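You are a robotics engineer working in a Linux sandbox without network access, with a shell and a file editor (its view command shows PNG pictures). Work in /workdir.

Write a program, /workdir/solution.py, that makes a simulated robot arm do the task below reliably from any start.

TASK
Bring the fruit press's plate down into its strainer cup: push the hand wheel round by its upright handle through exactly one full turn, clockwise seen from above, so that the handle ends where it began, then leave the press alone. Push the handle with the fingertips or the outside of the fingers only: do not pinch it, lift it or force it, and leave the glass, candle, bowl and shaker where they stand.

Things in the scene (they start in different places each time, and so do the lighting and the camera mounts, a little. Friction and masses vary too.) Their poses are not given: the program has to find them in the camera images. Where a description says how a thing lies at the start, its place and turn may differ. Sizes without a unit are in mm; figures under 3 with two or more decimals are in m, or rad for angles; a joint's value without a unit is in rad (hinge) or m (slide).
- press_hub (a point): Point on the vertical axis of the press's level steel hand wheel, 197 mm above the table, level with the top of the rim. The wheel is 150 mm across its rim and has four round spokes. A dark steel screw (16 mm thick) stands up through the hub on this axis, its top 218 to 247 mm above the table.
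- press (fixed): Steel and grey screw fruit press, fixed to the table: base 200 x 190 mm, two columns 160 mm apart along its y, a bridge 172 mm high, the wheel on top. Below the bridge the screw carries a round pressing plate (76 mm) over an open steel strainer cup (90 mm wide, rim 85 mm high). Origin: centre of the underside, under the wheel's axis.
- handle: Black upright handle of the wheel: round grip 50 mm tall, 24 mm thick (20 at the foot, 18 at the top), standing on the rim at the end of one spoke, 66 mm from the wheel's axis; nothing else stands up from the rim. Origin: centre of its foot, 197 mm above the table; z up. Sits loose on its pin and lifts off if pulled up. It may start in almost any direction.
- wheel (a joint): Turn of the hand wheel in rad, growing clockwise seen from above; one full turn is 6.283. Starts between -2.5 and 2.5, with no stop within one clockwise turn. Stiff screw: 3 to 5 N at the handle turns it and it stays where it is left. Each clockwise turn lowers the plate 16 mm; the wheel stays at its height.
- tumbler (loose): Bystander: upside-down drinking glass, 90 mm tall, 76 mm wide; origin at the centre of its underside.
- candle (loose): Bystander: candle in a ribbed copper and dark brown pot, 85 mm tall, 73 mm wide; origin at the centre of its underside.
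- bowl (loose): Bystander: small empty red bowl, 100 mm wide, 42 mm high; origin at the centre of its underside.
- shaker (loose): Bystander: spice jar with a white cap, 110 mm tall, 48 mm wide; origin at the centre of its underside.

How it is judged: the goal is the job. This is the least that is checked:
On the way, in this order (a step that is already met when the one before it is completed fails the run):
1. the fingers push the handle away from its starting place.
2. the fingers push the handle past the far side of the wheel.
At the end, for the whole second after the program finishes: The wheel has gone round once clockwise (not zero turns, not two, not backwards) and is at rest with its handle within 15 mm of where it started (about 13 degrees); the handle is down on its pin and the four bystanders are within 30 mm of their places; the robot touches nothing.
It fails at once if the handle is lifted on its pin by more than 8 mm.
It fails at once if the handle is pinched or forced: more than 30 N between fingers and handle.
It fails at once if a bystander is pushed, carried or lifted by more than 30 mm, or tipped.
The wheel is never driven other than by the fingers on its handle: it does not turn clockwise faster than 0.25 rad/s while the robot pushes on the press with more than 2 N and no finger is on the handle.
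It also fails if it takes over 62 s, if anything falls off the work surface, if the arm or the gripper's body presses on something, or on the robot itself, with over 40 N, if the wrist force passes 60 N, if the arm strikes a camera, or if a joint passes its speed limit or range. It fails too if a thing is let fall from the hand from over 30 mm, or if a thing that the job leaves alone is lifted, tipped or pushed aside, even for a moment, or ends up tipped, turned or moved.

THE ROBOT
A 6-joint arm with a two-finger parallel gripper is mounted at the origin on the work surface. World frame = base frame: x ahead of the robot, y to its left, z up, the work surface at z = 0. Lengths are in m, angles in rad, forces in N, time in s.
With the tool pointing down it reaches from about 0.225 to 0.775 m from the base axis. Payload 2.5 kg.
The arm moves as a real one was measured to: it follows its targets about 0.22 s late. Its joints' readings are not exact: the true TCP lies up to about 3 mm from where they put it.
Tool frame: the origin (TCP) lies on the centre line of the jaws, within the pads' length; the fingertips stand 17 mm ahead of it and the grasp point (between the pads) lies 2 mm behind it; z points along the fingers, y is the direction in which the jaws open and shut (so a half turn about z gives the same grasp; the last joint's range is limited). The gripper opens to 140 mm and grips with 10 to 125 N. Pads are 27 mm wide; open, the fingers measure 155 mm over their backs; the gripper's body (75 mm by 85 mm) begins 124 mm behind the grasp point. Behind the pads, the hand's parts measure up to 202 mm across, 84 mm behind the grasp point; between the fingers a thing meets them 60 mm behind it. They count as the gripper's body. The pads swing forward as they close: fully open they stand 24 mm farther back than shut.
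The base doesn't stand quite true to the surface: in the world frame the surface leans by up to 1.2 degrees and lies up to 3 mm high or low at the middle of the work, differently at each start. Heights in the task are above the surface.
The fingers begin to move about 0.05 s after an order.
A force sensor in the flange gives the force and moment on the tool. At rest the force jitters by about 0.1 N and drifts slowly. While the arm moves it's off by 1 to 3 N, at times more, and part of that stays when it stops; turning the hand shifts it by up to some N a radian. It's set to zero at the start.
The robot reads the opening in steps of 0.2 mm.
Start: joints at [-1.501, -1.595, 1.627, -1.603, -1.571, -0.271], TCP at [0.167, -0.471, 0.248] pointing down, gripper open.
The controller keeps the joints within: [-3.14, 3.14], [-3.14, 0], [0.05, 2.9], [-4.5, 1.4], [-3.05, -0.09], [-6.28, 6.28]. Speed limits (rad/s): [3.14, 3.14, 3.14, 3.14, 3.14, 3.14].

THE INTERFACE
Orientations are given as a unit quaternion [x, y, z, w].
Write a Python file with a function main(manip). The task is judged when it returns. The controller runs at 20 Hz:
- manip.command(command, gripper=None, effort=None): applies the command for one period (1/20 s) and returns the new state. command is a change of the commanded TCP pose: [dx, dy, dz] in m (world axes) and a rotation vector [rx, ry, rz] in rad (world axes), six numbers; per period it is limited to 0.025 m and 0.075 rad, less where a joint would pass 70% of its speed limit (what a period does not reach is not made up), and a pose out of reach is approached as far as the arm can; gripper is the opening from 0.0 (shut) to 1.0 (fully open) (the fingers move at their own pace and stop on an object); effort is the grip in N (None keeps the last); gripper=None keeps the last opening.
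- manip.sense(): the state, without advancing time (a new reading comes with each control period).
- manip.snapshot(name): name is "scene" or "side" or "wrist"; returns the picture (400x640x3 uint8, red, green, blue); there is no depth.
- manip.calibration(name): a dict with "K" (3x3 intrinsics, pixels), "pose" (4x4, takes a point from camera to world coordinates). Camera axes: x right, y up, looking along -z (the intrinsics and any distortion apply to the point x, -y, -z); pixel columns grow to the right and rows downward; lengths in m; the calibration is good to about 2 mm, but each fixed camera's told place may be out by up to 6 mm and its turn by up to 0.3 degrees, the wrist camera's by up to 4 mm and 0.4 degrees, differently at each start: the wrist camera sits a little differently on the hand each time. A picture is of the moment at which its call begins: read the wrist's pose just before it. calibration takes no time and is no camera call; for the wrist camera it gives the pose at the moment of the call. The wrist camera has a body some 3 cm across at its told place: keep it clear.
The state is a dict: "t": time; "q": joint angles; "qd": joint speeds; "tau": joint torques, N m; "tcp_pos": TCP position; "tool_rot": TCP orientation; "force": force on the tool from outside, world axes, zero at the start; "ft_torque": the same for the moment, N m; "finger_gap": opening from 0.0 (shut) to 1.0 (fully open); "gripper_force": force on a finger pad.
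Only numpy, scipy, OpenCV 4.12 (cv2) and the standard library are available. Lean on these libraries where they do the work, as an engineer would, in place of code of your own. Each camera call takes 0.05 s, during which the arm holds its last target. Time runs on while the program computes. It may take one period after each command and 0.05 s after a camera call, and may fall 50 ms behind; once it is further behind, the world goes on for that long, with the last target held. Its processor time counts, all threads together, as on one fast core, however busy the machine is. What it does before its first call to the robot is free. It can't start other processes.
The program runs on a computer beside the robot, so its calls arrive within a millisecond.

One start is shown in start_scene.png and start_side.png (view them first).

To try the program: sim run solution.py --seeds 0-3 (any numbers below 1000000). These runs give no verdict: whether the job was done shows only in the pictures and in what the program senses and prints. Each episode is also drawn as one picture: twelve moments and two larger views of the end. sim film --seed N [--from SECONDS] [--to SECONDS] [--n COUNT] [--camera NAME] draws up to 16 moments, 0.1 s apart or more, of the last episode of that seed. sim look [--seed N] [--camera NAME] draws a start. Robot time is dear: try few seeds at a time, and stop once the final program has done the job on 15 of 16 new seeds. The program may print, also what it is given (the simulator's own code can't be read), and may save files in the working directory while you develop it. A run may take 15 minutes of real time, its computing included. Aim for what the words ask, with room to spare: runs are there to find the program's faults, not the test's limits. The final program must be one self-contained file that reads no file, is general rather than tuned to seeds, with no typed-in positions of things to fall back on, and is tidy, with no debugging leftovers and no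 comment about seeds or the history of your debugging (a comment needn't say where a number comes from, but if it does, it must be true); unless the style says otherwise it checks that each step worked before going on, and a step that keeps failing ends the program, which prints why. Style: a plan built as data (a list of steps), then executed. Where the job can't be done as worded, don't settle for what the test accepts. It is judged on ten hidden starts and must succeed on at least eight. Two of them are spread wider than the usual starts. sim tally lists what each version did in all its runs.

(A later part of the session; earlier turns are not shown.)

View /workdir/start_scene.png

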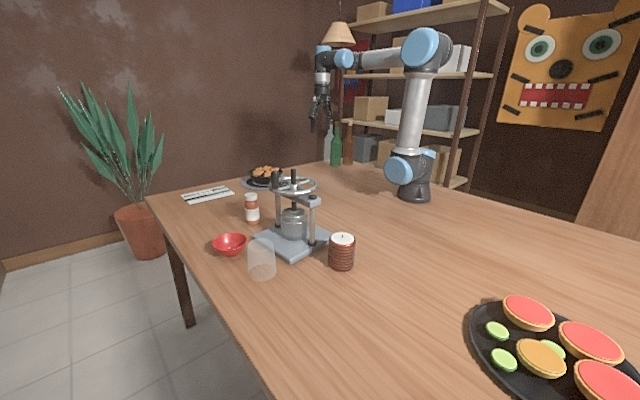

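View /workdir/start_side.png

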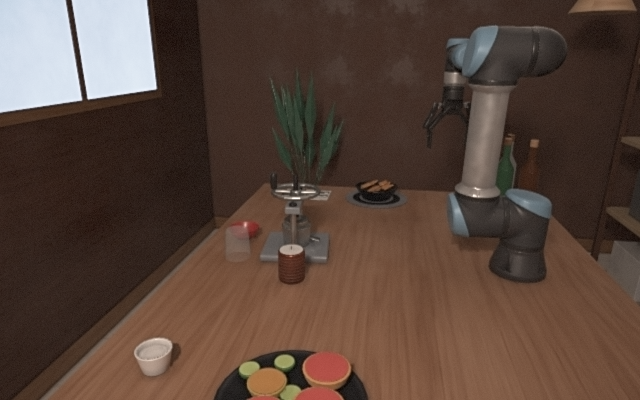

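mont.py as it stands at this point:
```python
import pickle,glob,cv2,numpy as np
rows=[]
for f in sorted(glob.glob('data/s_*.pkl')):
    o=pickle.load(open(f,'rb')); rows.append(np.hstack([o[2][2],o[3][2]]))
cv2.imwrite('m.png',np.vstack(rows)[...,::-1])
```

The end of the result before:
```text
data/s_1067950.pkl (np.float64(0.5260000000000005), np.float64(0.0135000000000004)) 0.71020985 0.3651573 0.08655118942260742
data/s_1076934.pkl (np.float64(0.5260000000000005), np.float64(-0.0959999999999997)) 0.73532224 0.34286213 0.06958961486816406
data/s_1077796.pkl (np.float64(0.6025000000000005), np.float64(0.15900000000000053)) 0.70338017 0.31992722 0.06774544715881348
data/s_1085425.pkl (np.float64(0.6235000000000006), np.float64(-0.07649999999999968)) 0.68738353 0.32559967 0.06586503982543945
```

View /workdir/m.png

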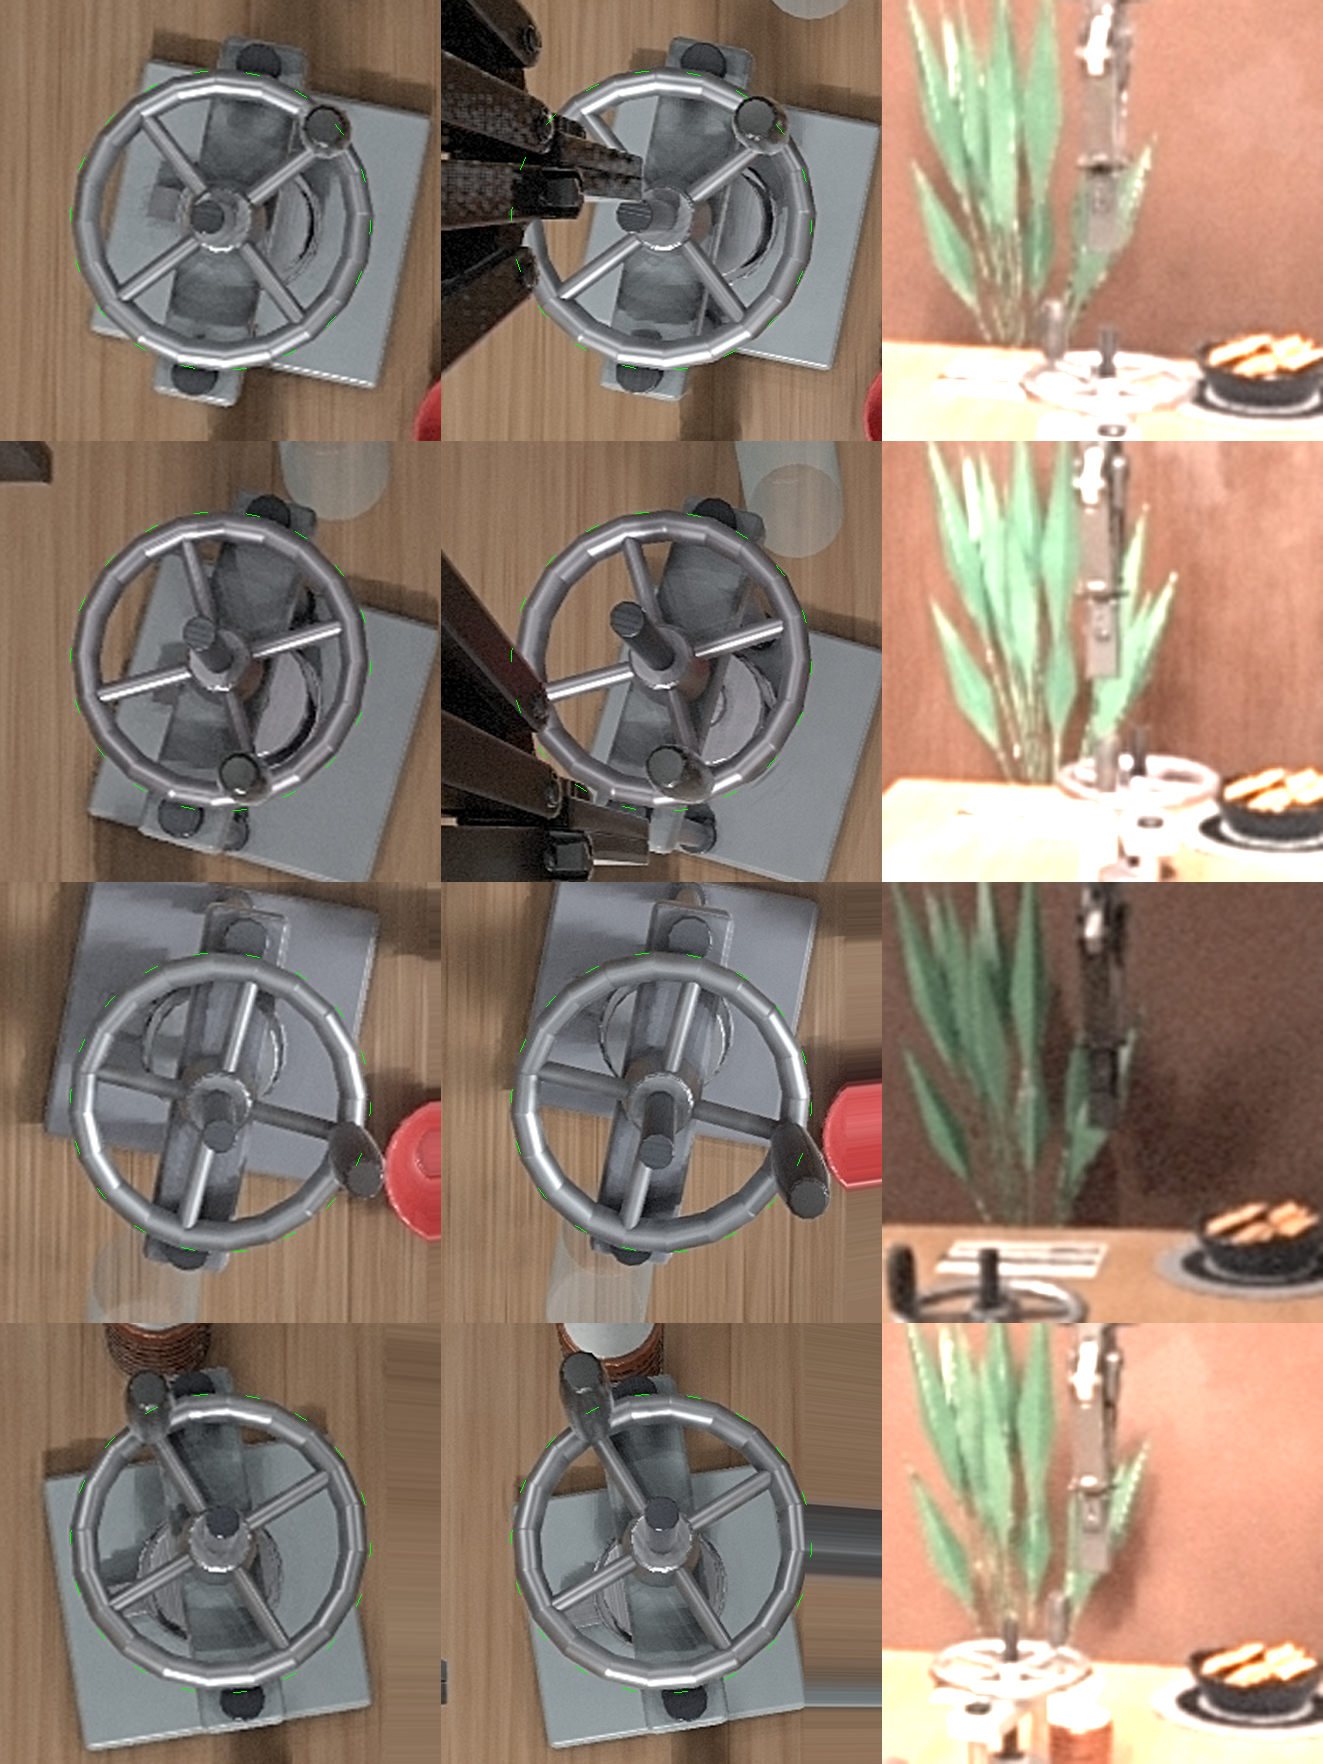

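```bash
cd /workdir; cat > solution.py <<'E'
"""Turn the fruit press's hand wheel once clockwise by pushing its handle.

The wrist camera finds the wheel from above. The flat back of the shut fingers
then pushes the handle round in two strokes, the hand turning with the wheel,
and the camera measures the wheel's turn after each stroke.

A hand pose is [x, y, z, yaw] with the tool pointing down. Bearings and yaws
grow anticlockwise seen from above; the wheel's turn grows clockwise.
"""
from collections import deque, namedtuple

import cv2
import numpy as np
from scipy.spatial.transform import Rotation

# The press (m).
RIM_TOP = 0.197
RIM_TUBE = 0.006                    # radius of the rim's cross-section
RIM_RADIUS = 0.075 - RIM_TUBE
WHEEL_Z = RIM_TOP - RIM_TUBE
HANDLE_ORBIT = 0.066
HANDLE_RADIUS = 0.012
HANDLE_CAP_RADIUS = 0.009
HANDLE_TOP = RIM_TOP + 0.050

# The robot (m, rad, s).
PERIOD = 0.05
TIP_AHEAD = 0.017
FINGER_THICKNESS = 0.0075
WRIST_RANGE = 5.8                   # used part of the last joint's range
REACH = (0.25, 0.775)
OPEN, SHUT = 1.0, 0.0

# Motion (m, rad, s, N).
PUSH_Z = RIM_TOP + 0.018 + TIP_AHEAD
CLEAR_Z = HANDLE_TOP + 0.028 + TIP_AHEAD
LOOK_Z = 0.32
VIEWPOINTS = [(0.57, 0.0, 0.44, 0.0), (0.51, 0.25, 0.44, 0.45),
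              (0.40, 0.0, 0.44, 0.0), (0.51, -0.25, 0.44, -0.45)]
TRAVEL_SPEED, NEAR_SPEED = 0.25, 0.05
YAW_SPEED, WHEEL_SPEED = 0.9, 0.5
LEAD_IN, BACK_OFF = 0.25, 0.15      # free arc behind the handle, before and after a stroke
TURN_TOLERANCE = np.radians(4)
BUMP_FORCE, JAM_FORCE = 10.0, 18.0

# Vision: least scores that count as a sighting.
MIN_RIM, MIN_SPOKES, MIN_HANDLE_LEAD = 0.45, 0.35, 0.3

ATTEMPTS = 3

Sighting = namedtuple("Sighting", "hub bearing")


class StepFailed(Exception):
    """A step did not have the effect it should."""


def wrap(angle):
    return (angle + np.pi) % (2 * np.pi) - np.pi


def direction(angle):
    return np.stack([np.cos(angle), np.sin(angle)], axis=-1)


# ---------------------------------------------------------------- vision

class PlanView:
    """A square patch of a level plane, resampled from a camera picture."""

    def __init__(self, shot, centre, z, half, step):
        calibration, picture = shot
        count = round(half / step)
        ticks = np.arange(-count, count + 1) * step
        self.step = step
        self.xy = np.dstack(np.meshgrid(ticks, ticks)) + centre
        pose = calibration["pose"]
        corner = np.append(self.xy[0, 0], z) - pose[:3, 3]
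        plane = np.column_stack([[step, 0, 0], [0, step, 0], corner])
        homography = calibration["K"] @ np.diag([1, -1, -1]) @ pose[:3, :3].T @ plane
        patch = cv2.warpPerspective(picture, homography, (len(ticks),) * 2,
                                    flags=cv2.INTER_LINEAR | cv2.WARP_INVERSE_MAP)
        patch = cv2.GaussianBlur(patch.astype(np.float32), (0, 0), 0.8)
        gx = cv2.Sobel(patch, -1, 1, 0, scale=1 / 8)
        gy = cv2.Sobel(patch, -1, 0, 1, scale=1 / 8)
        xx, yy, xy = (cv2.transform(g, np.ones((1, 3))) for g in (gx * gx, gy * gy, gx * gy))
        self.grey = cv2.cvtColor(patch, cv2.COLOR_RGB2GRAY)
        # Edge normals as doubled angles, so that neither sign nor contrast matters.
        energy = xx + yy + 30
        self.cos2, self.sin2 = (xx - yy) / energy, 2 * xy / energy

    def sample(self, layer, points):
        pixels = ((points - self.xy[0, 0]) / self.step).astype(np.float32)
        return cv2.remap(layer, pixels, None, cv2.INTER_LINEAR)

    def edge_match(self, points, normal):
        """From +1, an edge with this normal at the point, to -1, one across it."""
        return (self.sample(self.cos2, points) * np.cos(2 * normal)
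                + self.sample(self.sin2, points) * np.sin(2 * normal))

    def ring_match(self, radius, half_width):
        """For each pixel, the mean edge match of a ring centred on it."""
        count = int((radius + half_width) / self.step) + 1
        y, x = np.mgrid[-count:count + 1, -count:count + 1] * self.step
        band = np.abs(np.hypot(x, y) - radius) < half_width
        weight, normal = band / band.sum(), np.arctan2(y, x)
        return (cv2.filter2D(self.cos2, -1, weight * np.cos(2 * normal))
                + cv2.filter2D(self.sin2, -1, weight * np.sin(2 * normal)))


def find_hub(view):
    score = view.ring_match(RIM_RADIUS, RIM_TUBE + 0.001)
    distance = np.hypot(view.xy[..., 0], view.xy[..., 1])
    score[(distance < REACH[0]) | (distance > REACH[1])] = 0
    if score.max() < MIN_RIM:
        raise StepFailed("the wheel's rim is not in the picture")
    return view.xy[np.unravel_index(score.argmax(), score.shape)]


def find_spokes(view, hub):
    """The bearings of the four spokes."""
    bearings = np.linspace(0, 2 * np.pi, 720, endpoint=False)
    along, across = (g.reshape(1, -1, 1) for g in np.meshgrid(
        np.linspace(0.022, 0.058, 25), np.linspace(-0.005, 0.005, 11)))
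    column = bearings[:, None]
    points = hub + along * direction(column) + across * direction(column + np.pi / 2)
    score = view.edge_match(points, column + np.pi / 2).mean(1).reshape(4, -1).mean(0)
    if score.max() < MIN_SPOKES:
        raise StepFailed("the wheel's spokes are not in the picture")
    return bearings.reshape(4, -1)[:, score.argmax()]


def handle_cues(shot, view, hub, bearing):
    """Signs of the handle at a bearing: a hidden rim, a round cap and a dark body."""
    arc = bearing + np.linspace(-0.12, 0.12, 15)[:, None]
    radii = RIM_RADIUS + np.linspace(-RIM_TUBE, RIM_TUBE, 13)[:, None]
    rim = hub + radii * direction(arc)
    hidden = 1 - view.edge_match(rim, arc).mean()

    axis = hub + HANDLE_ORBIT * direction(bearing)
    top = PlanView(shot, axis, HANDLE_TOP, 0.02, view.step)
    near_axis = np.linalg.norm(top.xy - axis, axis=-1) < 0.004
    cap = top.ring_match(HANDLE_CAP_RADIUS, 0.001)[near_axis].max()

    whole_rim = hub + radii * direction(np.linspace(0, 2 * np.pi, 90)[:, None])
    dark = 1 - np.median(view.sample(view.grey, rim)) / np.median(view.sample(view.grey, whole_rim))
    return hidden, cap, dark


def sight_wheel(shot, near):
    """The hub's place and the handle's bearing in a close picture."""
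    view = PlanView(shot, near, WHEEL_Z, 0.11, 0.0007)
    hub = find_hub(view)
    spokes = find_spokes(view, hub)
    scores = np.array([sum(handle_cues(shot, view, hub, b)) for b in spokes])
    second, best = np.sort(scores)[-2:]
    if best - second < MIN_HANDLE_LEAD:
        raise StepFailed("cannot tell which spoke carries the handle")
    return Sighting(hub, spokes[scores.argmax()])


# ---------------------------------------------------------------- motion

class Arm:
    def __init__(self, manip):
        self.manip = manip
        self.target = self.pose()

    def pose(self):
        state = self.manip.sense()
        x_axis = Rotation.from_quat(state["tool_rot"]).apply([1, 0, 0])
        return np.append(state["tcp_pos"], np.arctan2(x_axis[1], x_axis[0]))

    def error(self):
        error = self.target - self.pose()
        return np.append(error[:3], wrap(error[3]))

    def shoot(self):
        return self.manip.calibration("wrist"), self.manip.snapshot("wrist")

    def command(self, pose, gripper=None):
        change = pose - self.target
        self.target = np.array(pose)
        return self.manip.command([*change[:3], 0, 0, change[3]], gripper=gripper, effort=20)

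    def settle(self):
        """Wait until the hand has caught up with its target."""
        for _ in range(30):
            state = self.command(self.target)
            error = self.error()
            if (np.linalg.norm(error[:3]) < 0.002 and abs(error[3]) < 0.01
                    and np.abs(state["qd"]).max() < 0.01):
                return
        self.target = self.target - error
        raise StepFailed("the hand did not reach its target")

    def follow(self, path, seconds, gripper=None, force_limit=np.inf):
        """Ease along path(0..1); on a sudden rise in force, retrace and fail.

        The force reading drifts with the arm's pose, so it is compared with
        the reading of a second before.
        """
        count = max(round(seconds / PERIOD), 8)
        recent = deque([(self.target, self.manip.sense()["force"])], maxlen=round(1 / PERIOD))
        for u in np.arange(1, count + 1) / count:
            force = self.command(path(u * u * (3 - 2 * u)), gripper)["force"]
            if np.linalg.norm(force - recent[0][1]) > force_limit:
                for pose, _ in list(recent)[::4][::-1]:
                    self.command(pose)
                raise StepFailed("the fingers met an unexpected force")
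            recent.append((self.target, force))

    def move(self, pose, speed=TRAVEL_SPEED, **options):
        start = self.target
        change = np.asarray(pose) - start
        seconds = max(np.linalg.norm(change[:3]) / speed, abs(change[3]) / YAW_SPEED)
        self.follow(lambda u: start + u * change, seconds, **options)

    def rise(self, z, speed=TRAVEL_SPEED):
        if self.target[2] < z:
            self.move([*self.target[:2], z, self.target[3]], speed)

    def nearest_yaw(self, yaws, sweep=0.0):
        """The nearest of the yaws from which the wrist can turn clockwise by sweep."""
        change = np.asarray(yaws) - self.target[3]
        wrist = self.manip.sense()["q"][5] - change
        allowed = (wrist > -WRIST_RANGE) & (wrist + sweep < WRIST_RANGE)
        return self.target[3] + min(change[allowed], key=abs)


# ---------------------------------------------------------------- steps

class Job:
    def __init__(self, manip):
        self.arm = Arm(manip)
        self.hub = None
        self.start_bearing = None
        self.turn = 0.0             # best knowledge of the wheel's turn since the start
        self.measured = True        # whether the camera has confirmed that turn
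        self.overrun = 0.0          # how far the handle runs ahead of where it is sent

    def find_press(self):
        """Look down on the work from one viewpoint after another."""
        self.arm.rise(LOOK_Z + 0.04)
        for viewpoint in VIEWPOINTS:
            self.arm.move(viewpoint, gripper=OPEN)
            self.arm.settle()
            view = PlanView(self.arm.shoot(), viewpoint[:2], WHEEL_Z, 0.36, 0.0015)
            try:
                self.hub = find_hub(view)
                find_spokes(view, self.hub)
                return
            except StepFailed:
                continue
        raise StepFailed("no hand wheel seen from any viewpoint")

    def look(self, yaw):
        self.arm.move([*self.hub, LOOK_Z, yaw], 2 * NEAR_SPEED, gripper=OPEN)
        self.arm.settle()
        self.wait_for_fingers(OPEN)
        return sight_wheel(self.arm.shoot(), self.hub)

    def look_around(self):
        """Sight the wheel, from other sides if the first picture is unclear."""
        for _ in range(ATTEMPTS - 1):
            try:
                return self.look(self.arm.target[3])
            except StepFailed:
                unwind = np.copysign(0.8, self.arm.manip.sense()["q"][5])
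                self.arm.move(self.arm.target + [0, 0, 0, unwind])
        return self.look(self.arm.target[3])

    def wait_for_fingers(self, opening):
        for _ in range(50):
            if abs(self.arm.command(self.arm.target, opening)["finger_gap"] - opening) < 0.02:
                return
        raise StepFailed("the fingers did not reach their opening")

    def locate_wheel(self):
        """Average two opposite views, which cancels the camera's mounting error."""
        first = self.look_around()
        second = self.look(self.arm.nearest_yaw(self.arm.target[3] + np.array([np.pi, -np.pi])))
        difference = wrap(second.bearing - first.bearing)
        if abs(difference) > 0.1 or np.linalg.norm(second.hub - first.hub) > 0.025:
            raise StepFailed("two views of the wheel disagree")
        self.hub = (first.hub + second.hub) / 2
        self.start_bearing = first.bearing + difference / 2

    def measure_turn(self):
        """Take the whole turns from the hand's travel and the rest from the camera."""
        self.turn += wrap(self.start_bearing - self.turn - self.look_around().bearing)
        self.measured = True

    def stroke(self, goal):
        """Come down behind the handle, push it on to the goal, back off and rise."""
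        arm = self.arm
        begin, end = self.turn - self.overrun - LEAD_IN, goal - self.overrun
        first_yaw = arm.nearest_yaw(self.start_bearing - begin + np.pi * np.arange(-6, 7),
                                    end - begin)

        def pose(turn, z=PUSH_Z):
            bearing = self.start_bearing - turn
            xy = (self.hub + HANDLE_ORBIT * direction(bearing)
                  + (HANDLE_RADIUS + FINGER_THICKNESS) * direction(bearing + np.pi / 2))
            return np.array([*xy, z, first_yaw - (turn - begin)])

        arm.move(pose(begin, CLEAR_Z), 2 * NEAR_SPEED, gripper=SHUT)
        arm.settle()
        self.wait_for_fingers(SHUT)
        self.measured = False
        try:
            arm.move(pose(begin), NEAR_SPEED, force_limit=BUMP_FORCE)
            arm.follow(lambda u: pose(begin + u * (end - begin)), (end - begin) / WHEEL_SPEED,
                       force_limit=JAM_FORCE)
            arm.settle()
        finally:
            # Rising while still touching the handle could drag it up its pin.
            reached = begin + first_yaw - arm.target[3]
            self.turn = max(self.turn, reached + self.overrun)
            arm.move(pose(reached - BACK_OFF, arm.target[2]), NEAR_SPEED)
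            arm.rise(CLEAR_Z, 2 * NEAR_SPEED)

    def turn_wheel(self, goal, tolerance):
        """Bring the wheel's turn since the start to the goal."""
        if not self.measured:
            self.measure_turn()
        if self.turn < goal - tolerance:
            self.stroke(goal)
            self.measure_turn()
            if abs(self.turn - goal) < LEAD_IN / 2:
                self.overrun += self.turn - goal
        report = f"the wheel has turned {np.degrees(self.turn):.1f} of {np.degrees(goal):.0f} degrees"
        if abs(self.turn - goal) > tolerance:
            raise StepFailed(report)
        print(report)


PLAN = [
    ("find the press", Job.find_press, ()),
    ("locate the hub and the handle", Job.locate_wheel, ()),
    ("push the handle past the far side", Job.turn_wheel, (np.radians(225), np.radians(15))),
    ("push the handle back to its start", Job.turn_wheel, (2 * np.pi, TURN_TOLERANCE)),
]


def main(manip):
    cv2.setNumThreads(1)
    job = Job(manip)
    for name, step, arguments in PLAN:
        for attempt in range(1, ATTEMPTS + 1):
            try:
                step(job, *arguments)
                break
            except StepFailed as failure:
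                print(f"{name}, attempt {attempt}: {failure}")
        else:
            print(f"stopped: could not {name}")
            return
    print("done: one full turn, hand clear of the press")
E
cat > v1.py <<'E'
import pickle,glob
from solution import *
np.set_printoptions(precision=2,suppress=True,linewidth=200)
for f in sorted(glob.glob('data/s_*.pkl')):
    o=pickle.load(open(f,'rb')); v=PlanView(o[2][1:3],(.52,0),WHEEL_Z,.36,.0015); h=find_hub(v); print(h,np.degrees(find_spokes(v,h))[0])
    for k in (2,3):
        s=o[k][1:3]; v=PlanView(s,h,WHEEL_Z,.11,.0007); hh=find_hub(v); sp=find_spokes(v,hh)
        print(' ',hh*1e3,'%.2f'%v.ring_match(RIM_RADIUS,.007).max(),np.degrees(sp[0]),*[np.array(handle_cues(s,v,hh,b)) for b in sp])
E
python3 v1.py
cat > tail.py <<'E'

_main=main
def main(m):
    import pickle
    class Rec:
        def __init__(s): s.log=[]; s.shots=[]
        def sense(s): return m.sense()
        def calibration(s,n): s.c=m.calibration(n); return s.c
        def snapshot(s,n): im=m.snapshot(n); s.shots.append((s.c,im,m.sense())); return im
        def command(s,*a,**k): st=m.command(*a,**k); s.log.append(st); return st
    r=Rec(); key=int(abs(m.calibration('scene')['pose'][0,3])*1e6); print('key',key)
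    try: _main(r)
    finally: pickle.dump((r.log,r.shots),open('data/r_%d.pkl'%key,'wb'))
E
```

```text
[0.53 0.01] 53.5
  [526.7  13.5] 0.66 53.5 [ 0.36  0.16 -0.07] [ 0.42  0.18 -0.04] [ 0.34  0.17 -0.07] [1.15 0.6  0.44]
  [528.8  12.1] 0.52 53.0 [ 0.29 -0.07 -0.21] [ 0.57  0.03 -0.12] [ 0.52  0.1  -0.26] [1.12 0.56 0.35]
[ 0.53 -0.1 ] 73.5
  [526. -96.] 0.68 73.5 [0.75 0.63 0.09] [0.26 0.1  0.02] [ 0.26  0.03 -0.25] [0.27 0.09 0.06]
  [526.7 -96.7] 0.63 74.5 [0.71 0.46 0.09] [ 0.9  -0.06  0.67] [ 0.25  0.08 -0.3 ] [ 0.35 -0.02  0.02]
[0.6  0.16] 14.500000000000002
  [601.8 159.7] 0.65 14.500000000000002 [1.05 0.36 0.51] [0.3  0.2  0.06] [ 0.35  0.12 -0.06] [0.29 0.26 0.11]
  [602.5 159. ] 0.68 14.999999999999998 [0.95 0.54 0.57] [0.37 0.24 0.01] [ 0.41  0.08 -0.07] [0.27 0.33 0.05]
[ 0.62 -0.08] 59.99999999999999
  [622.8 -77.2] 0.64 59.00000000000001 [ 0.38  0.01 -0.08] [ 0.39 -0.02 -0.01] [1.05 0.48 0.32] [0.36 0.14 0.09]
  [623.5 -77.2] 0.65 58.5 [ 0.34  0.1  -0.06] [ 0.31 -0.04  0.04] [1.24 0.63 0.39] [0.32 0.01 0.1 ]
```

```bash
cd /workdir; cat solution.py tail.py > dev.py; sim run dev.py --seeds 0-1
```

```text
seed 0: ran (34.68 s, 0.12 s of it while the program computed)
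  peaks (forces smoothed over 0.04 s; joint_speed as a share of its limit): {'wrist_N': 5.97, 'joint_speed': 0.42}
  printed:
    key 1067950
    the wheel has turned 224.8 of 225 degrees
    the wheel has turned 358.8 of 360 degrees
    done: one full turn, hand clear of the press
seed 1: ran (35.37 s, 0.12 s of it while the program computed)
  peaks (forces smoothed over 0.04 s; joint_speed as a share of its limit): {'wrist_N': 5.53, 'joint_speed': 0.42}
  printed:
    key 1077796
    the wheel has turned 224.2 of 225 degrees
    the wheel has turned 360.3 of 360 degrees
    done: one full turn, hand clear of the press
seed 0 drawn, picture: /workdir/pics/film_7_0.png
seed 1 drawn, picture: /workdir/pics/film_7_1.png
2 run
```

View /workdir/pics/film_7_1.png

```bash
cd /workdir; cat > an.py <<'E'
import pickle,glob,sys,os
from solution import *
np.set_printoptions(precision=2,suppress=True,linewidth=200)
rows=[]
for f in sorted(glob.glob('data/r_*.pkl'),key=os.path.getmtime)[-int(sys.argv[1]):]:
    log,shots=pickle.load(open(f,'rb')); print(f); ims=[]
    for c,im,st in shots:
        p=st['tcp_pos']
        if p[2]>.4:
            v=PlanView((c,im),p[:2],WHEEL_Z,.36,.0015); print('  survey %.2f'%v.ring_match(RIM_RADIUS,.007).max()); continue
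        v=PlanView((c,im),p[:2],WHEEL_Z,.11,.0007); ims.append(im[80:320,220:460])
        try:
            h=find_hub(v); sp=find_spokes(v,h); sc=np.array([sum(handle_cues((c,im),v,h,b)) for b in sp])
            print('  ',h*1e3,'rim %.2f'%v.ring_match(RIM_RADIUS,.007).max(),'%.1f'%np.degrees(sp[sc.argmax()]),np.sort(sc))
        except StepFailed as e: print('  ',e)
    q6=[s['q'][5] for s in log]; print('   q6 %.2f %.2f'%(min(q6),max(q6)))
    F=np.array([s['force'] for s in log]); z=np.array([s['tcp_pos'][2] for s in log]); d=np.linalg.norm(F[20:]-F[:-20],axis=1); print('   max 1s force change low: %.1f'%d[z[20:]<.285].max(), 'descent %.1f'%d[(z[20:]<.285)&(z[20:]-z[19:-1]<-1e-4)].max())
    pl=np.full((240,720,3),255,np.uint8); x=np.arange(len(F))*720/len(F)
    for y,col in zip([*F.T,(z-.232)*100],[(255,0,0),(0,160,0),(0,0,255),(0,0,0)]): cv2.polylines(pl,[np.c_[x,120-y*7].astype(np.int32)],False,col)
    rows.append(np.hstack(((ims[:2]+ims[2:][-2:])+[np.zeros((240,240,3),np.uint8)]*4)[:4]+[pl]))
cv2.imwrite('m.png',np.vstack(rows)[...,::-1])
E
python3 an.py 2
```

View /workdir/m.png

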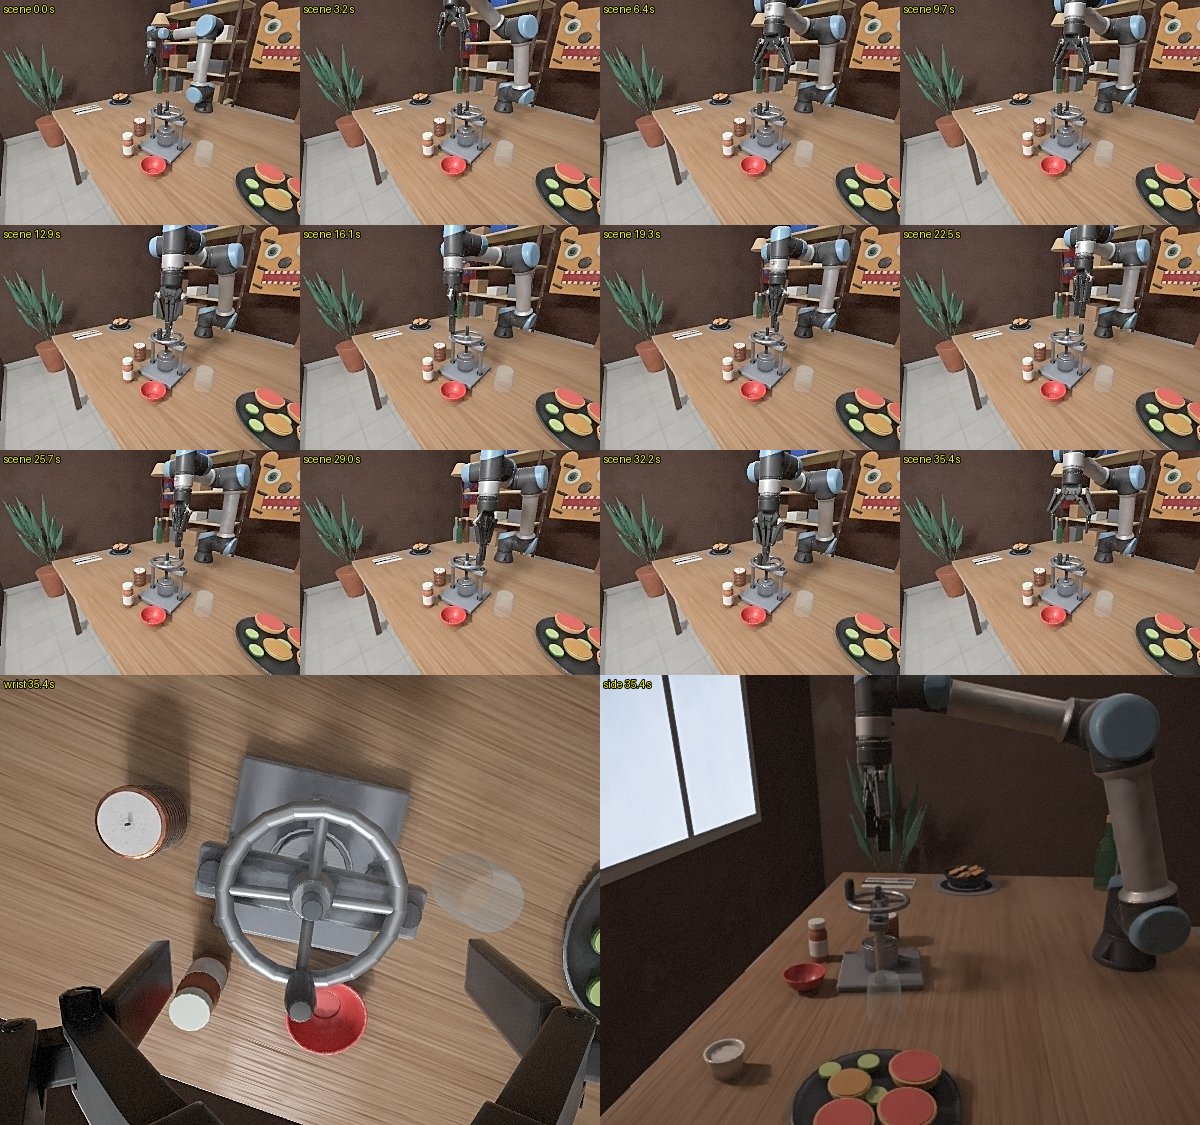

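```text
data/r_1077796.pkl
  survey 0.73
   [602.85 158.07] rim 0.63 15.0 [0.25 0.66 0.76 1.99]
   [607.79 152.  ] rim 0.69 15.5 [0.31 0.59 0.66 2.17]
   [604.55 158.65] rim 0.63 151.0 [0.47 0.5  0.61 2.28]
   [608.97 153.14] rim 0.69 15.5 [0.23 0.5  0.76 2.3 ]
   q6 -3.55 2.97
   max 1s force change low: 7.4 descent 1.6
data/r_1067950.pkl
  survey 0.73
   [526.54  12.79] rim 0.65 322.5 [0.36 0.39 0.45 1.97]
   [534.2  13.5] rim 0.66 323.0 [0.2  0.47 0.69 2.15]
   [529.22  15.38] rim 0.69 97.0 [0.05 0.5  0.53 2.36]
   [532.95  11.02] rim 0.65 323.0 [0.39 0.53 0.7  2.23]
   q6 -3.37 3.56
   max 1s force change low: 8.8 descent 1.9
```

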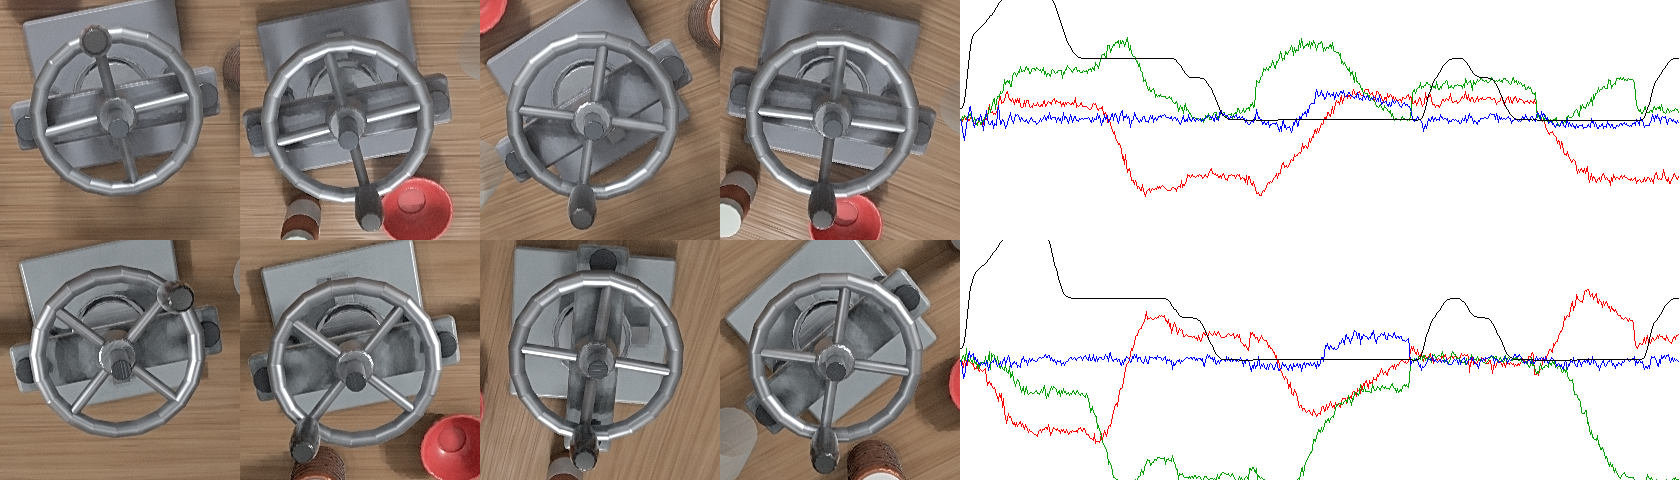

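```bash
cd /workdir; python3 - <<'E'
s=open('solution.py').read()
s=s.replace("PUSH_Z = RIM_TOP + 0.018 + TIP_AHEAD\n","""PUSH_Z = RIM_TOP + 0.023 + TIP_AHEAD
SINK = 0.0015                       # per rad: outdoes the table's lean, so friction seats the handle
""")
s=s.replace("def pose(turn, z=PUSH_Z):","def pose(turn, z):")
s=s.replace("""        arm.move(pose(begin, CLEAR_Z)""","""        def push(u):
            swept = u * (end - begin)
            return pose(begin + swept, PUSH_Z - SINK * swept)

        arm.move(pose(begin, CLEAR_Z)""")
s=s.replace("arm.move(pose(begin), NEAR","arm.move(pose(begin, PUSH_Z), NEAR")
s=s.replace("""arm.follow(lambda u: pose(begin + u * (end - begin)), (end - begin) / WHEEL_SPEED,
                       force_limit=JAM_FORCE)""","arm.follow(push, (end - begin) / WHEEL_SPEED, force_limit=JAM_FORCE)")
s=s.replace("push the handle back to its start","push the handle on to its start")
open('solution.py','w').write(s)
E
cat solution.py tail.py > dev.py; sim run dev.py --seeds 2-5
cat solution.py - tail.py > fault.py <<'E'

VIEWPOINTS=VIEWPOINTS[::-1]
_f=Arm.follow; _n=[0]
def follow(self,path,seconds,gripper=None,force_limit=np.inf):
    if force_limit==JAM_FORCE:
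        _n[0]+=1
        if _n[0]==1: force_limit=5.5
        if _n[0]==3: p=path; path=lambda u:p(.93*u)
    return _f(self,path,seconds,gripper,force_limit)
Arm.follow=follow
E
sim run fault.py --seeds 1; python3 an.py 5
```

View /workdir/m.png

```text
seed 2: ran (35.17 s, 0.07 s of it while the program computed)
  peaks (forces smoothed over 0.04 s; joint_speed as a share of its limit): {'wrist_N': 6.17, 'joint_speed': 0.45}
  printed:
    key 1085425
    the wheel has turned 222.8 of 225 degrees
    the wheel has turned 361.2 of 360 degrees
    done: one full turn, hand clear of the press
seed 3: ran (35.62 s, 0.07 s of it while the program computed)
  peaks (forces smoothed over 0.04 s; joint_speed as a share of its limit): {'wrist_N': 6.53, 'joint_speed': 0.42}
  printed:
    key 1076934
    the wheel has turned 225.2 of 225 degrees
    the wheel has turned 359.2 of 360 degrees
    done: one full turn, hand clear of the press
seed 4: ran (34.46 s, 0.11 s of it while the program computed)
  peaks (forces smoothed over 0.04 s; joint_speed as a share of its limit): {'wrist_N': 17.37, 'joint_speed': 0.42}
  printed:
    key 1089342
    the wheel has turned 225.5 of 225 degrees
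    the wheel has turned 358.5 of 360 degrees
    done: one full turn, hand clear of the press
seed 5: ran (35.48 s, 0.12 s of it while the program computed)
  peaks (forces smoothed over 0.04 s; joint_speed as a share of its limit): {'wrist_N': 6.66, 'joint_speed': 0.44}
  printed:
    key 1074280
    the wheel has turned 223.0 of 225 degrees
    the wheel has turned 362.0 of 360 degrees
    done: one full turn, hand clear of the press
seed 2 drawn, picture: /workdir/pics/film_11_2.png
seed 3 drawn, picture: /workdir/pics/film_11_3.png
seed 4 drawn, picture: /workdir/pics/film_11_4.png
seed 5 drawn, picture: /workdir/pics/film_11_5.png
4 run
seed 1: ran (49.7 s, 0.15 s of it while the program computed)
  peaks (forces smoothed over 0.04 s; joint_speed as a share of its limit): {'wrist_N': 7.38, 'joint_speed': 0.42}
  printed:
    key 1077796
    push the handle past the far side, attempt 1: the fingers met an unexpected force
    the wheel has turned 224.2 of 225 degrees
    push the handle on to its start, attempt 1: the wheel has turned 349.2 of 360 degrees
    the wheel has turned 360.2 of 360 degrees
    done: one full turn, hand clear of the press
seed 1 drawn, picture: /workdir/pics/film_12_1.png
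1 run
data/r_1085425.pkl
  survey 0.69
   [623.14 -77.12] rim 0.66 239.0 [0.03 0.4  0.41 2.26]
   [628.79 -75.8 ] rim 0.63 238.5 [0.27 0.39 0.44 2.01]
   [624.09 -78.46] rim 0.66 16.0 [0.22 0.36 0.43 2.01]
   [625.97 -73.93] rim 0.67 237.5 [0.31 0.34 0.56 2.17]
   q6 -4.86 1.71
   max 1s force change low: 9.8 descent 6.9
data/r_1076934.pkl
  survey 0.73
   [525.84 -96.61] rim 0.67 74.0 [0.22 0.33 0.4  1.94]
   [525.8 -98.1] rim 0.66 73.5 [0.39 0.42 0.73 2.29]
   [525.71 -97.52] rim 0.66 208.5 [0.33 0.53 0.68 2.26]
   [526.47 -97.87] rim 0.69 74.5 [0.13 0.38 0.48 2.37]
   q6 -5.01 1.54
   max 1s force change low: 6.5 descent 6.0
data/r_1074280.pkl
  survey 0.72
   [670.34  14.97] rim 0.67 253.5 [0.27 0.3  0.51 1.87]
   [664.2  16.4] rim 0.66 253.0 [0.35 0.41 0.46 1.94]
   [669.95  16.58] rim 0.64 30.0 [0.39 0.39 0.42 2.01]
   [665.63  11.97] rim 0.65 251.5 [0.36 0.42 0.51 2.18]
   q6 -4.94 1.62
   max 1s force change low: 7.7 descent 6.9
data/r_1089342.pkl
  survey 0.74
   [591.68 -17.18] rim 0.65 315.0 [0.34 0.35 0.37 2.09]
   [591.  -17.9] rim 0.65 315.0 [0.18 0.55 0.68 1.97]
   [591.29 -18.12] rim 0.69 89.5 [0.17 0.41 0.43 2.03]
   [590.8 -17.6] rim 0.66 316.5 [0.29 0.53 0.58 2.15]
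   q6 -3.40 3.63
   max 1s force change low: 16.3 descent 16.2
data/r_1077796.pkl
  survey 0.50
  survey 0.31
  survey 0.71
   [602.18 156.51] rim 0.62 15.5 [0.24 0.46 0.62 1.99]
   [609.3 152.9] rim 0.68 14.5 [0.34 0.55 0.69 2.33]
   [609.04 153.72] rim 0.67 12.0 [0.35 0.46 0.53 2.34]
   [604.65 158.5 ] rim 0.63 150.5 [0.44 0.49 0.68 2.28]
   [609.05 153.71] rim 0.68 25.5 [0.27 0.48 0.6  2.36]
   [609.07 152.99] rim 0.69 14.5 [0.25 0.51 0.74 2.31]
   q6 -3.71 2.99
   max 1s force change low: 9.2 descent 7.6
```

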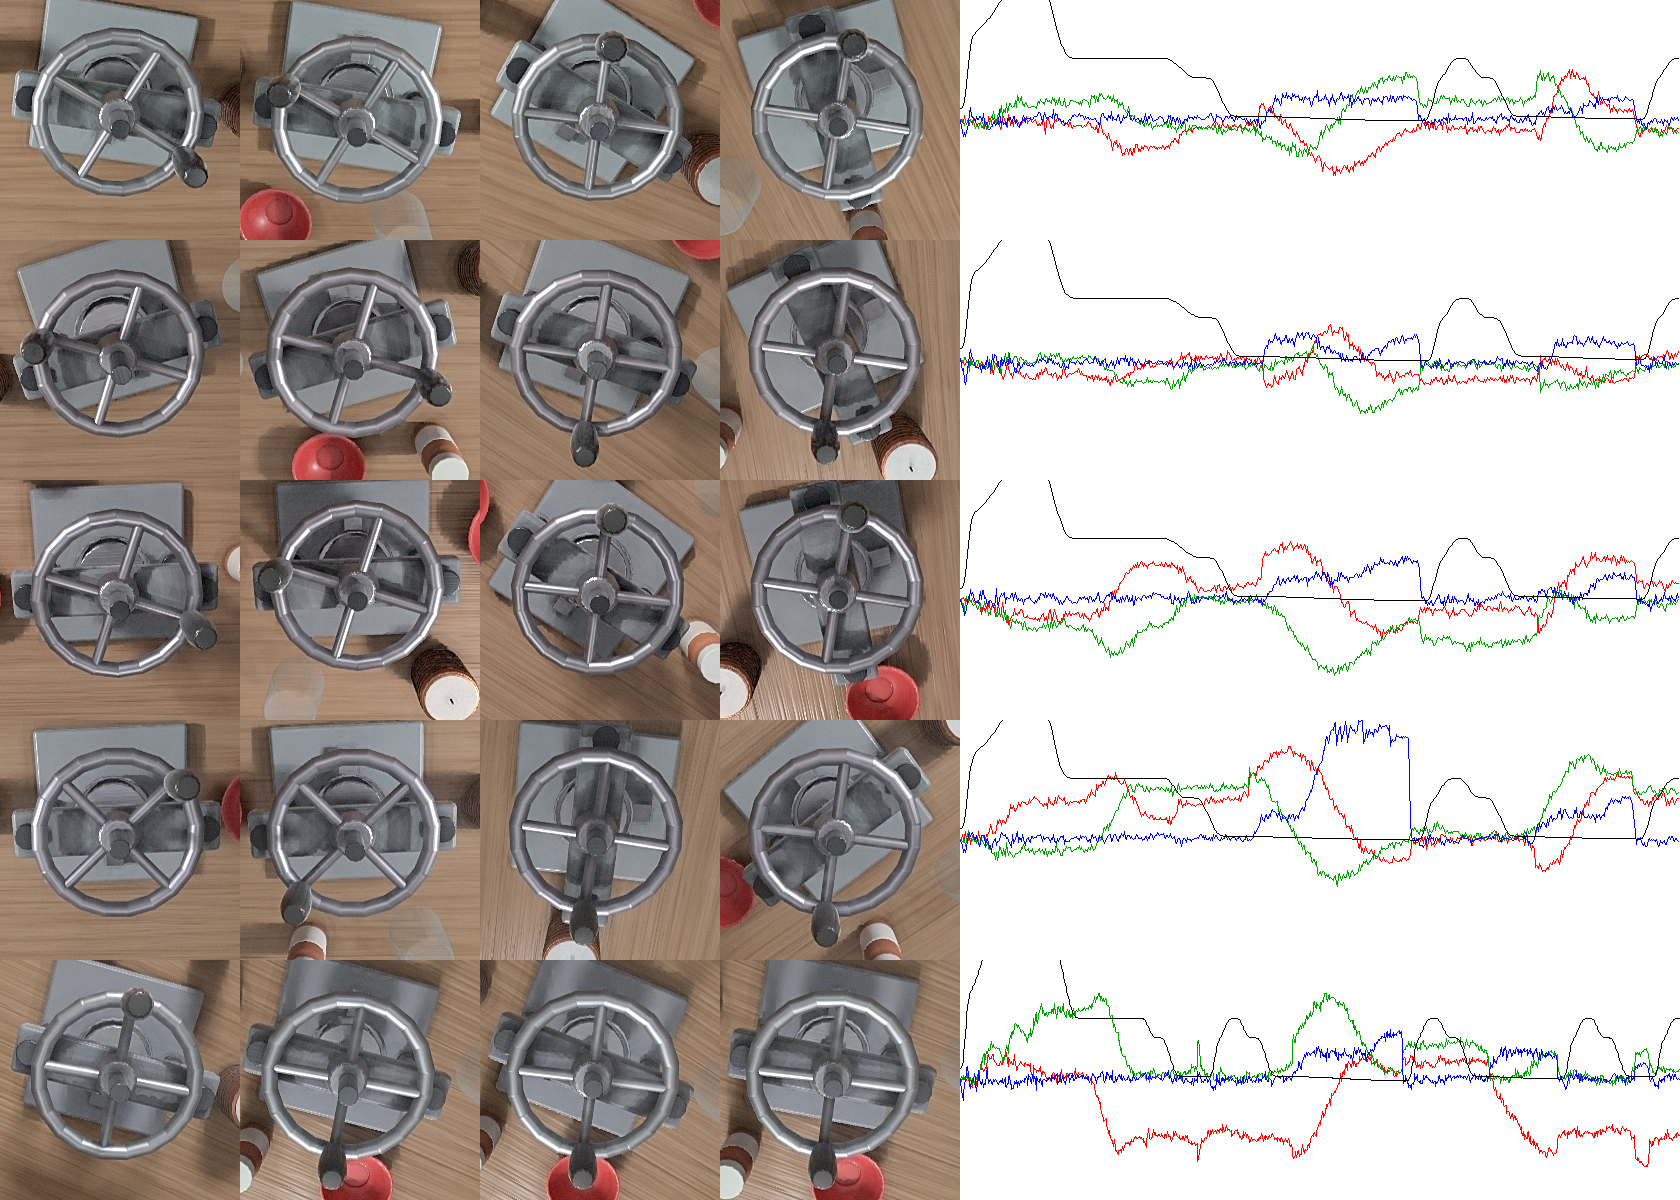

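```bash
cd /workdir; sim film --seed 4 --from 15.5 --to 21.5 --n 4 --camera wrist; cat > a2.py <<'E'
import pickle,solution
from solution import *
np.set_printoptions(precision=2,suppress=True,linewidth=200)
log,_=pickle.load(open('data/r_1089342.pkl','rb'))
for s in log[260:440:10]:
    R=Rotation.from_quat(s['tool_rot']).inv(); print('%.1f'%s['t'],s['tcp_pos']*1e3,R.apply(s['force']),R.apply(s['ft_torque']),s['finger_gap'])
_,shots=pickle.load(open('data/r_1077796.pkl','rb')); ims=[]
for c,im,st in shots[:5]:
    v=PlanView((c,im),st['tcp_pos'][:2],WHEEL_Z,*((.36,.0015) if st['tcp_pos'][2]>.4 else (.11,.0007))); solution.MIN_RIM=0; h=find_hub(v)
    for t in np.arange(0,1,.02):
        solution.MIN_SPOKES=t
        try: find_spokes(v,h)
        except StepFailed: break
    print(h,t); ims.append(im)
cv2.imwrite('m.png',np.hstack(ims[:3])[...,::-1])
E
python3 a2.py; cp $(ls -t pics/* | head -1) f.png
```

View /workdir/f.png

View /workdir/m.png

```text
picture: /workdir/pics/part_0_4.png
13.3 [653.47 -47.05 236.7 ] [ 0.23 10.35 -0.04] [-0.31 -0.   -0.09] 0.0
13.8 [646.63 -58.48 236.61] [ 1.16 12.39 -1.14] [-1.38  0.1  -0.1 ] -0.0
14.3 [634.48 -71.15 236.51] [ 2.72 13.4  -3.03] [-1.39  0.19 -0.11] -0.0
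14.8 [616.61 -81.54 236.11] [ 3.29 12.82 -3.82] [-1.4   0.15 -0.1 ] -0.0
15.3 [594.15 -86.22 235.63] [ 5.17 12.4  -3.63] [-1.38  0.27 -0.11] -0.0
15.8 [569.93 -82.74 235.12] [ 6.99 10.27 -4.03] [-1.3   0.42 -0.1 ] -0.0
16.3 [548.01 -70.41 234.87] [ 7.76  8.76 -6.84] [-1.19  0.68 -0.08] -0.0
16.8 [532.01 -50.89 234.63] [  7.96   6.4  -11.41] [-1.08  0.64 -0.06] -0.0
17.3 [524.31 -27.36 234.35] [  6.33   4.87 -15.61] [-0.97  0.5  -0.03] -0.0
17.8 [525.1   -3.79 233.79] [  5.86   2.94 -15.79] [-0.83  0.49 -0.01] -0.0
18.3 [532.77  16.35 233.37] [  3.94   3.11 -15.26] [-0.78  0.47 -0.  ] -0.0
18.8 [544.15  31.22 232.86] [  1.93   2.52 -15.81] [-0.75  0.48  0.02] -0.0
19.3 [556.16  40.64 232.63] [  1.84   3.07 -15.43] [-0.69  0.55  0.02] -0.0
19.8 [565.91  45.66 232.45] [  0.73   3.2  -15.7 ] [-0.66  0.6   0.03] -0.0
20.3 [571.36  47.76 232.14] [  0.37   2.99 -14.68] [-0.65  0.56  0.03] -0.0
20.8 [571.93  48.06 231.8 ] [-0.97  2.   -2.6 ] [-0.46  0.11  0.01] -0.0
21.3 [562.84  45.09 234.6 ] [-1.59  0.02  0.78] [ 0.01 -0.04  0.01] -0.0
21.8 [562.65  44.43 286.01] [-1.16  0.55 -0.24] [-0.01 -0.07  0.  ] 0.15942857142857142
[ 0.46 -0.53] 0.06
[0.6  0.16] 0.18
[0.6  0.16] 0.66
[0.6  0.16] 0.64
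[0.61 0.15] 0.68
```

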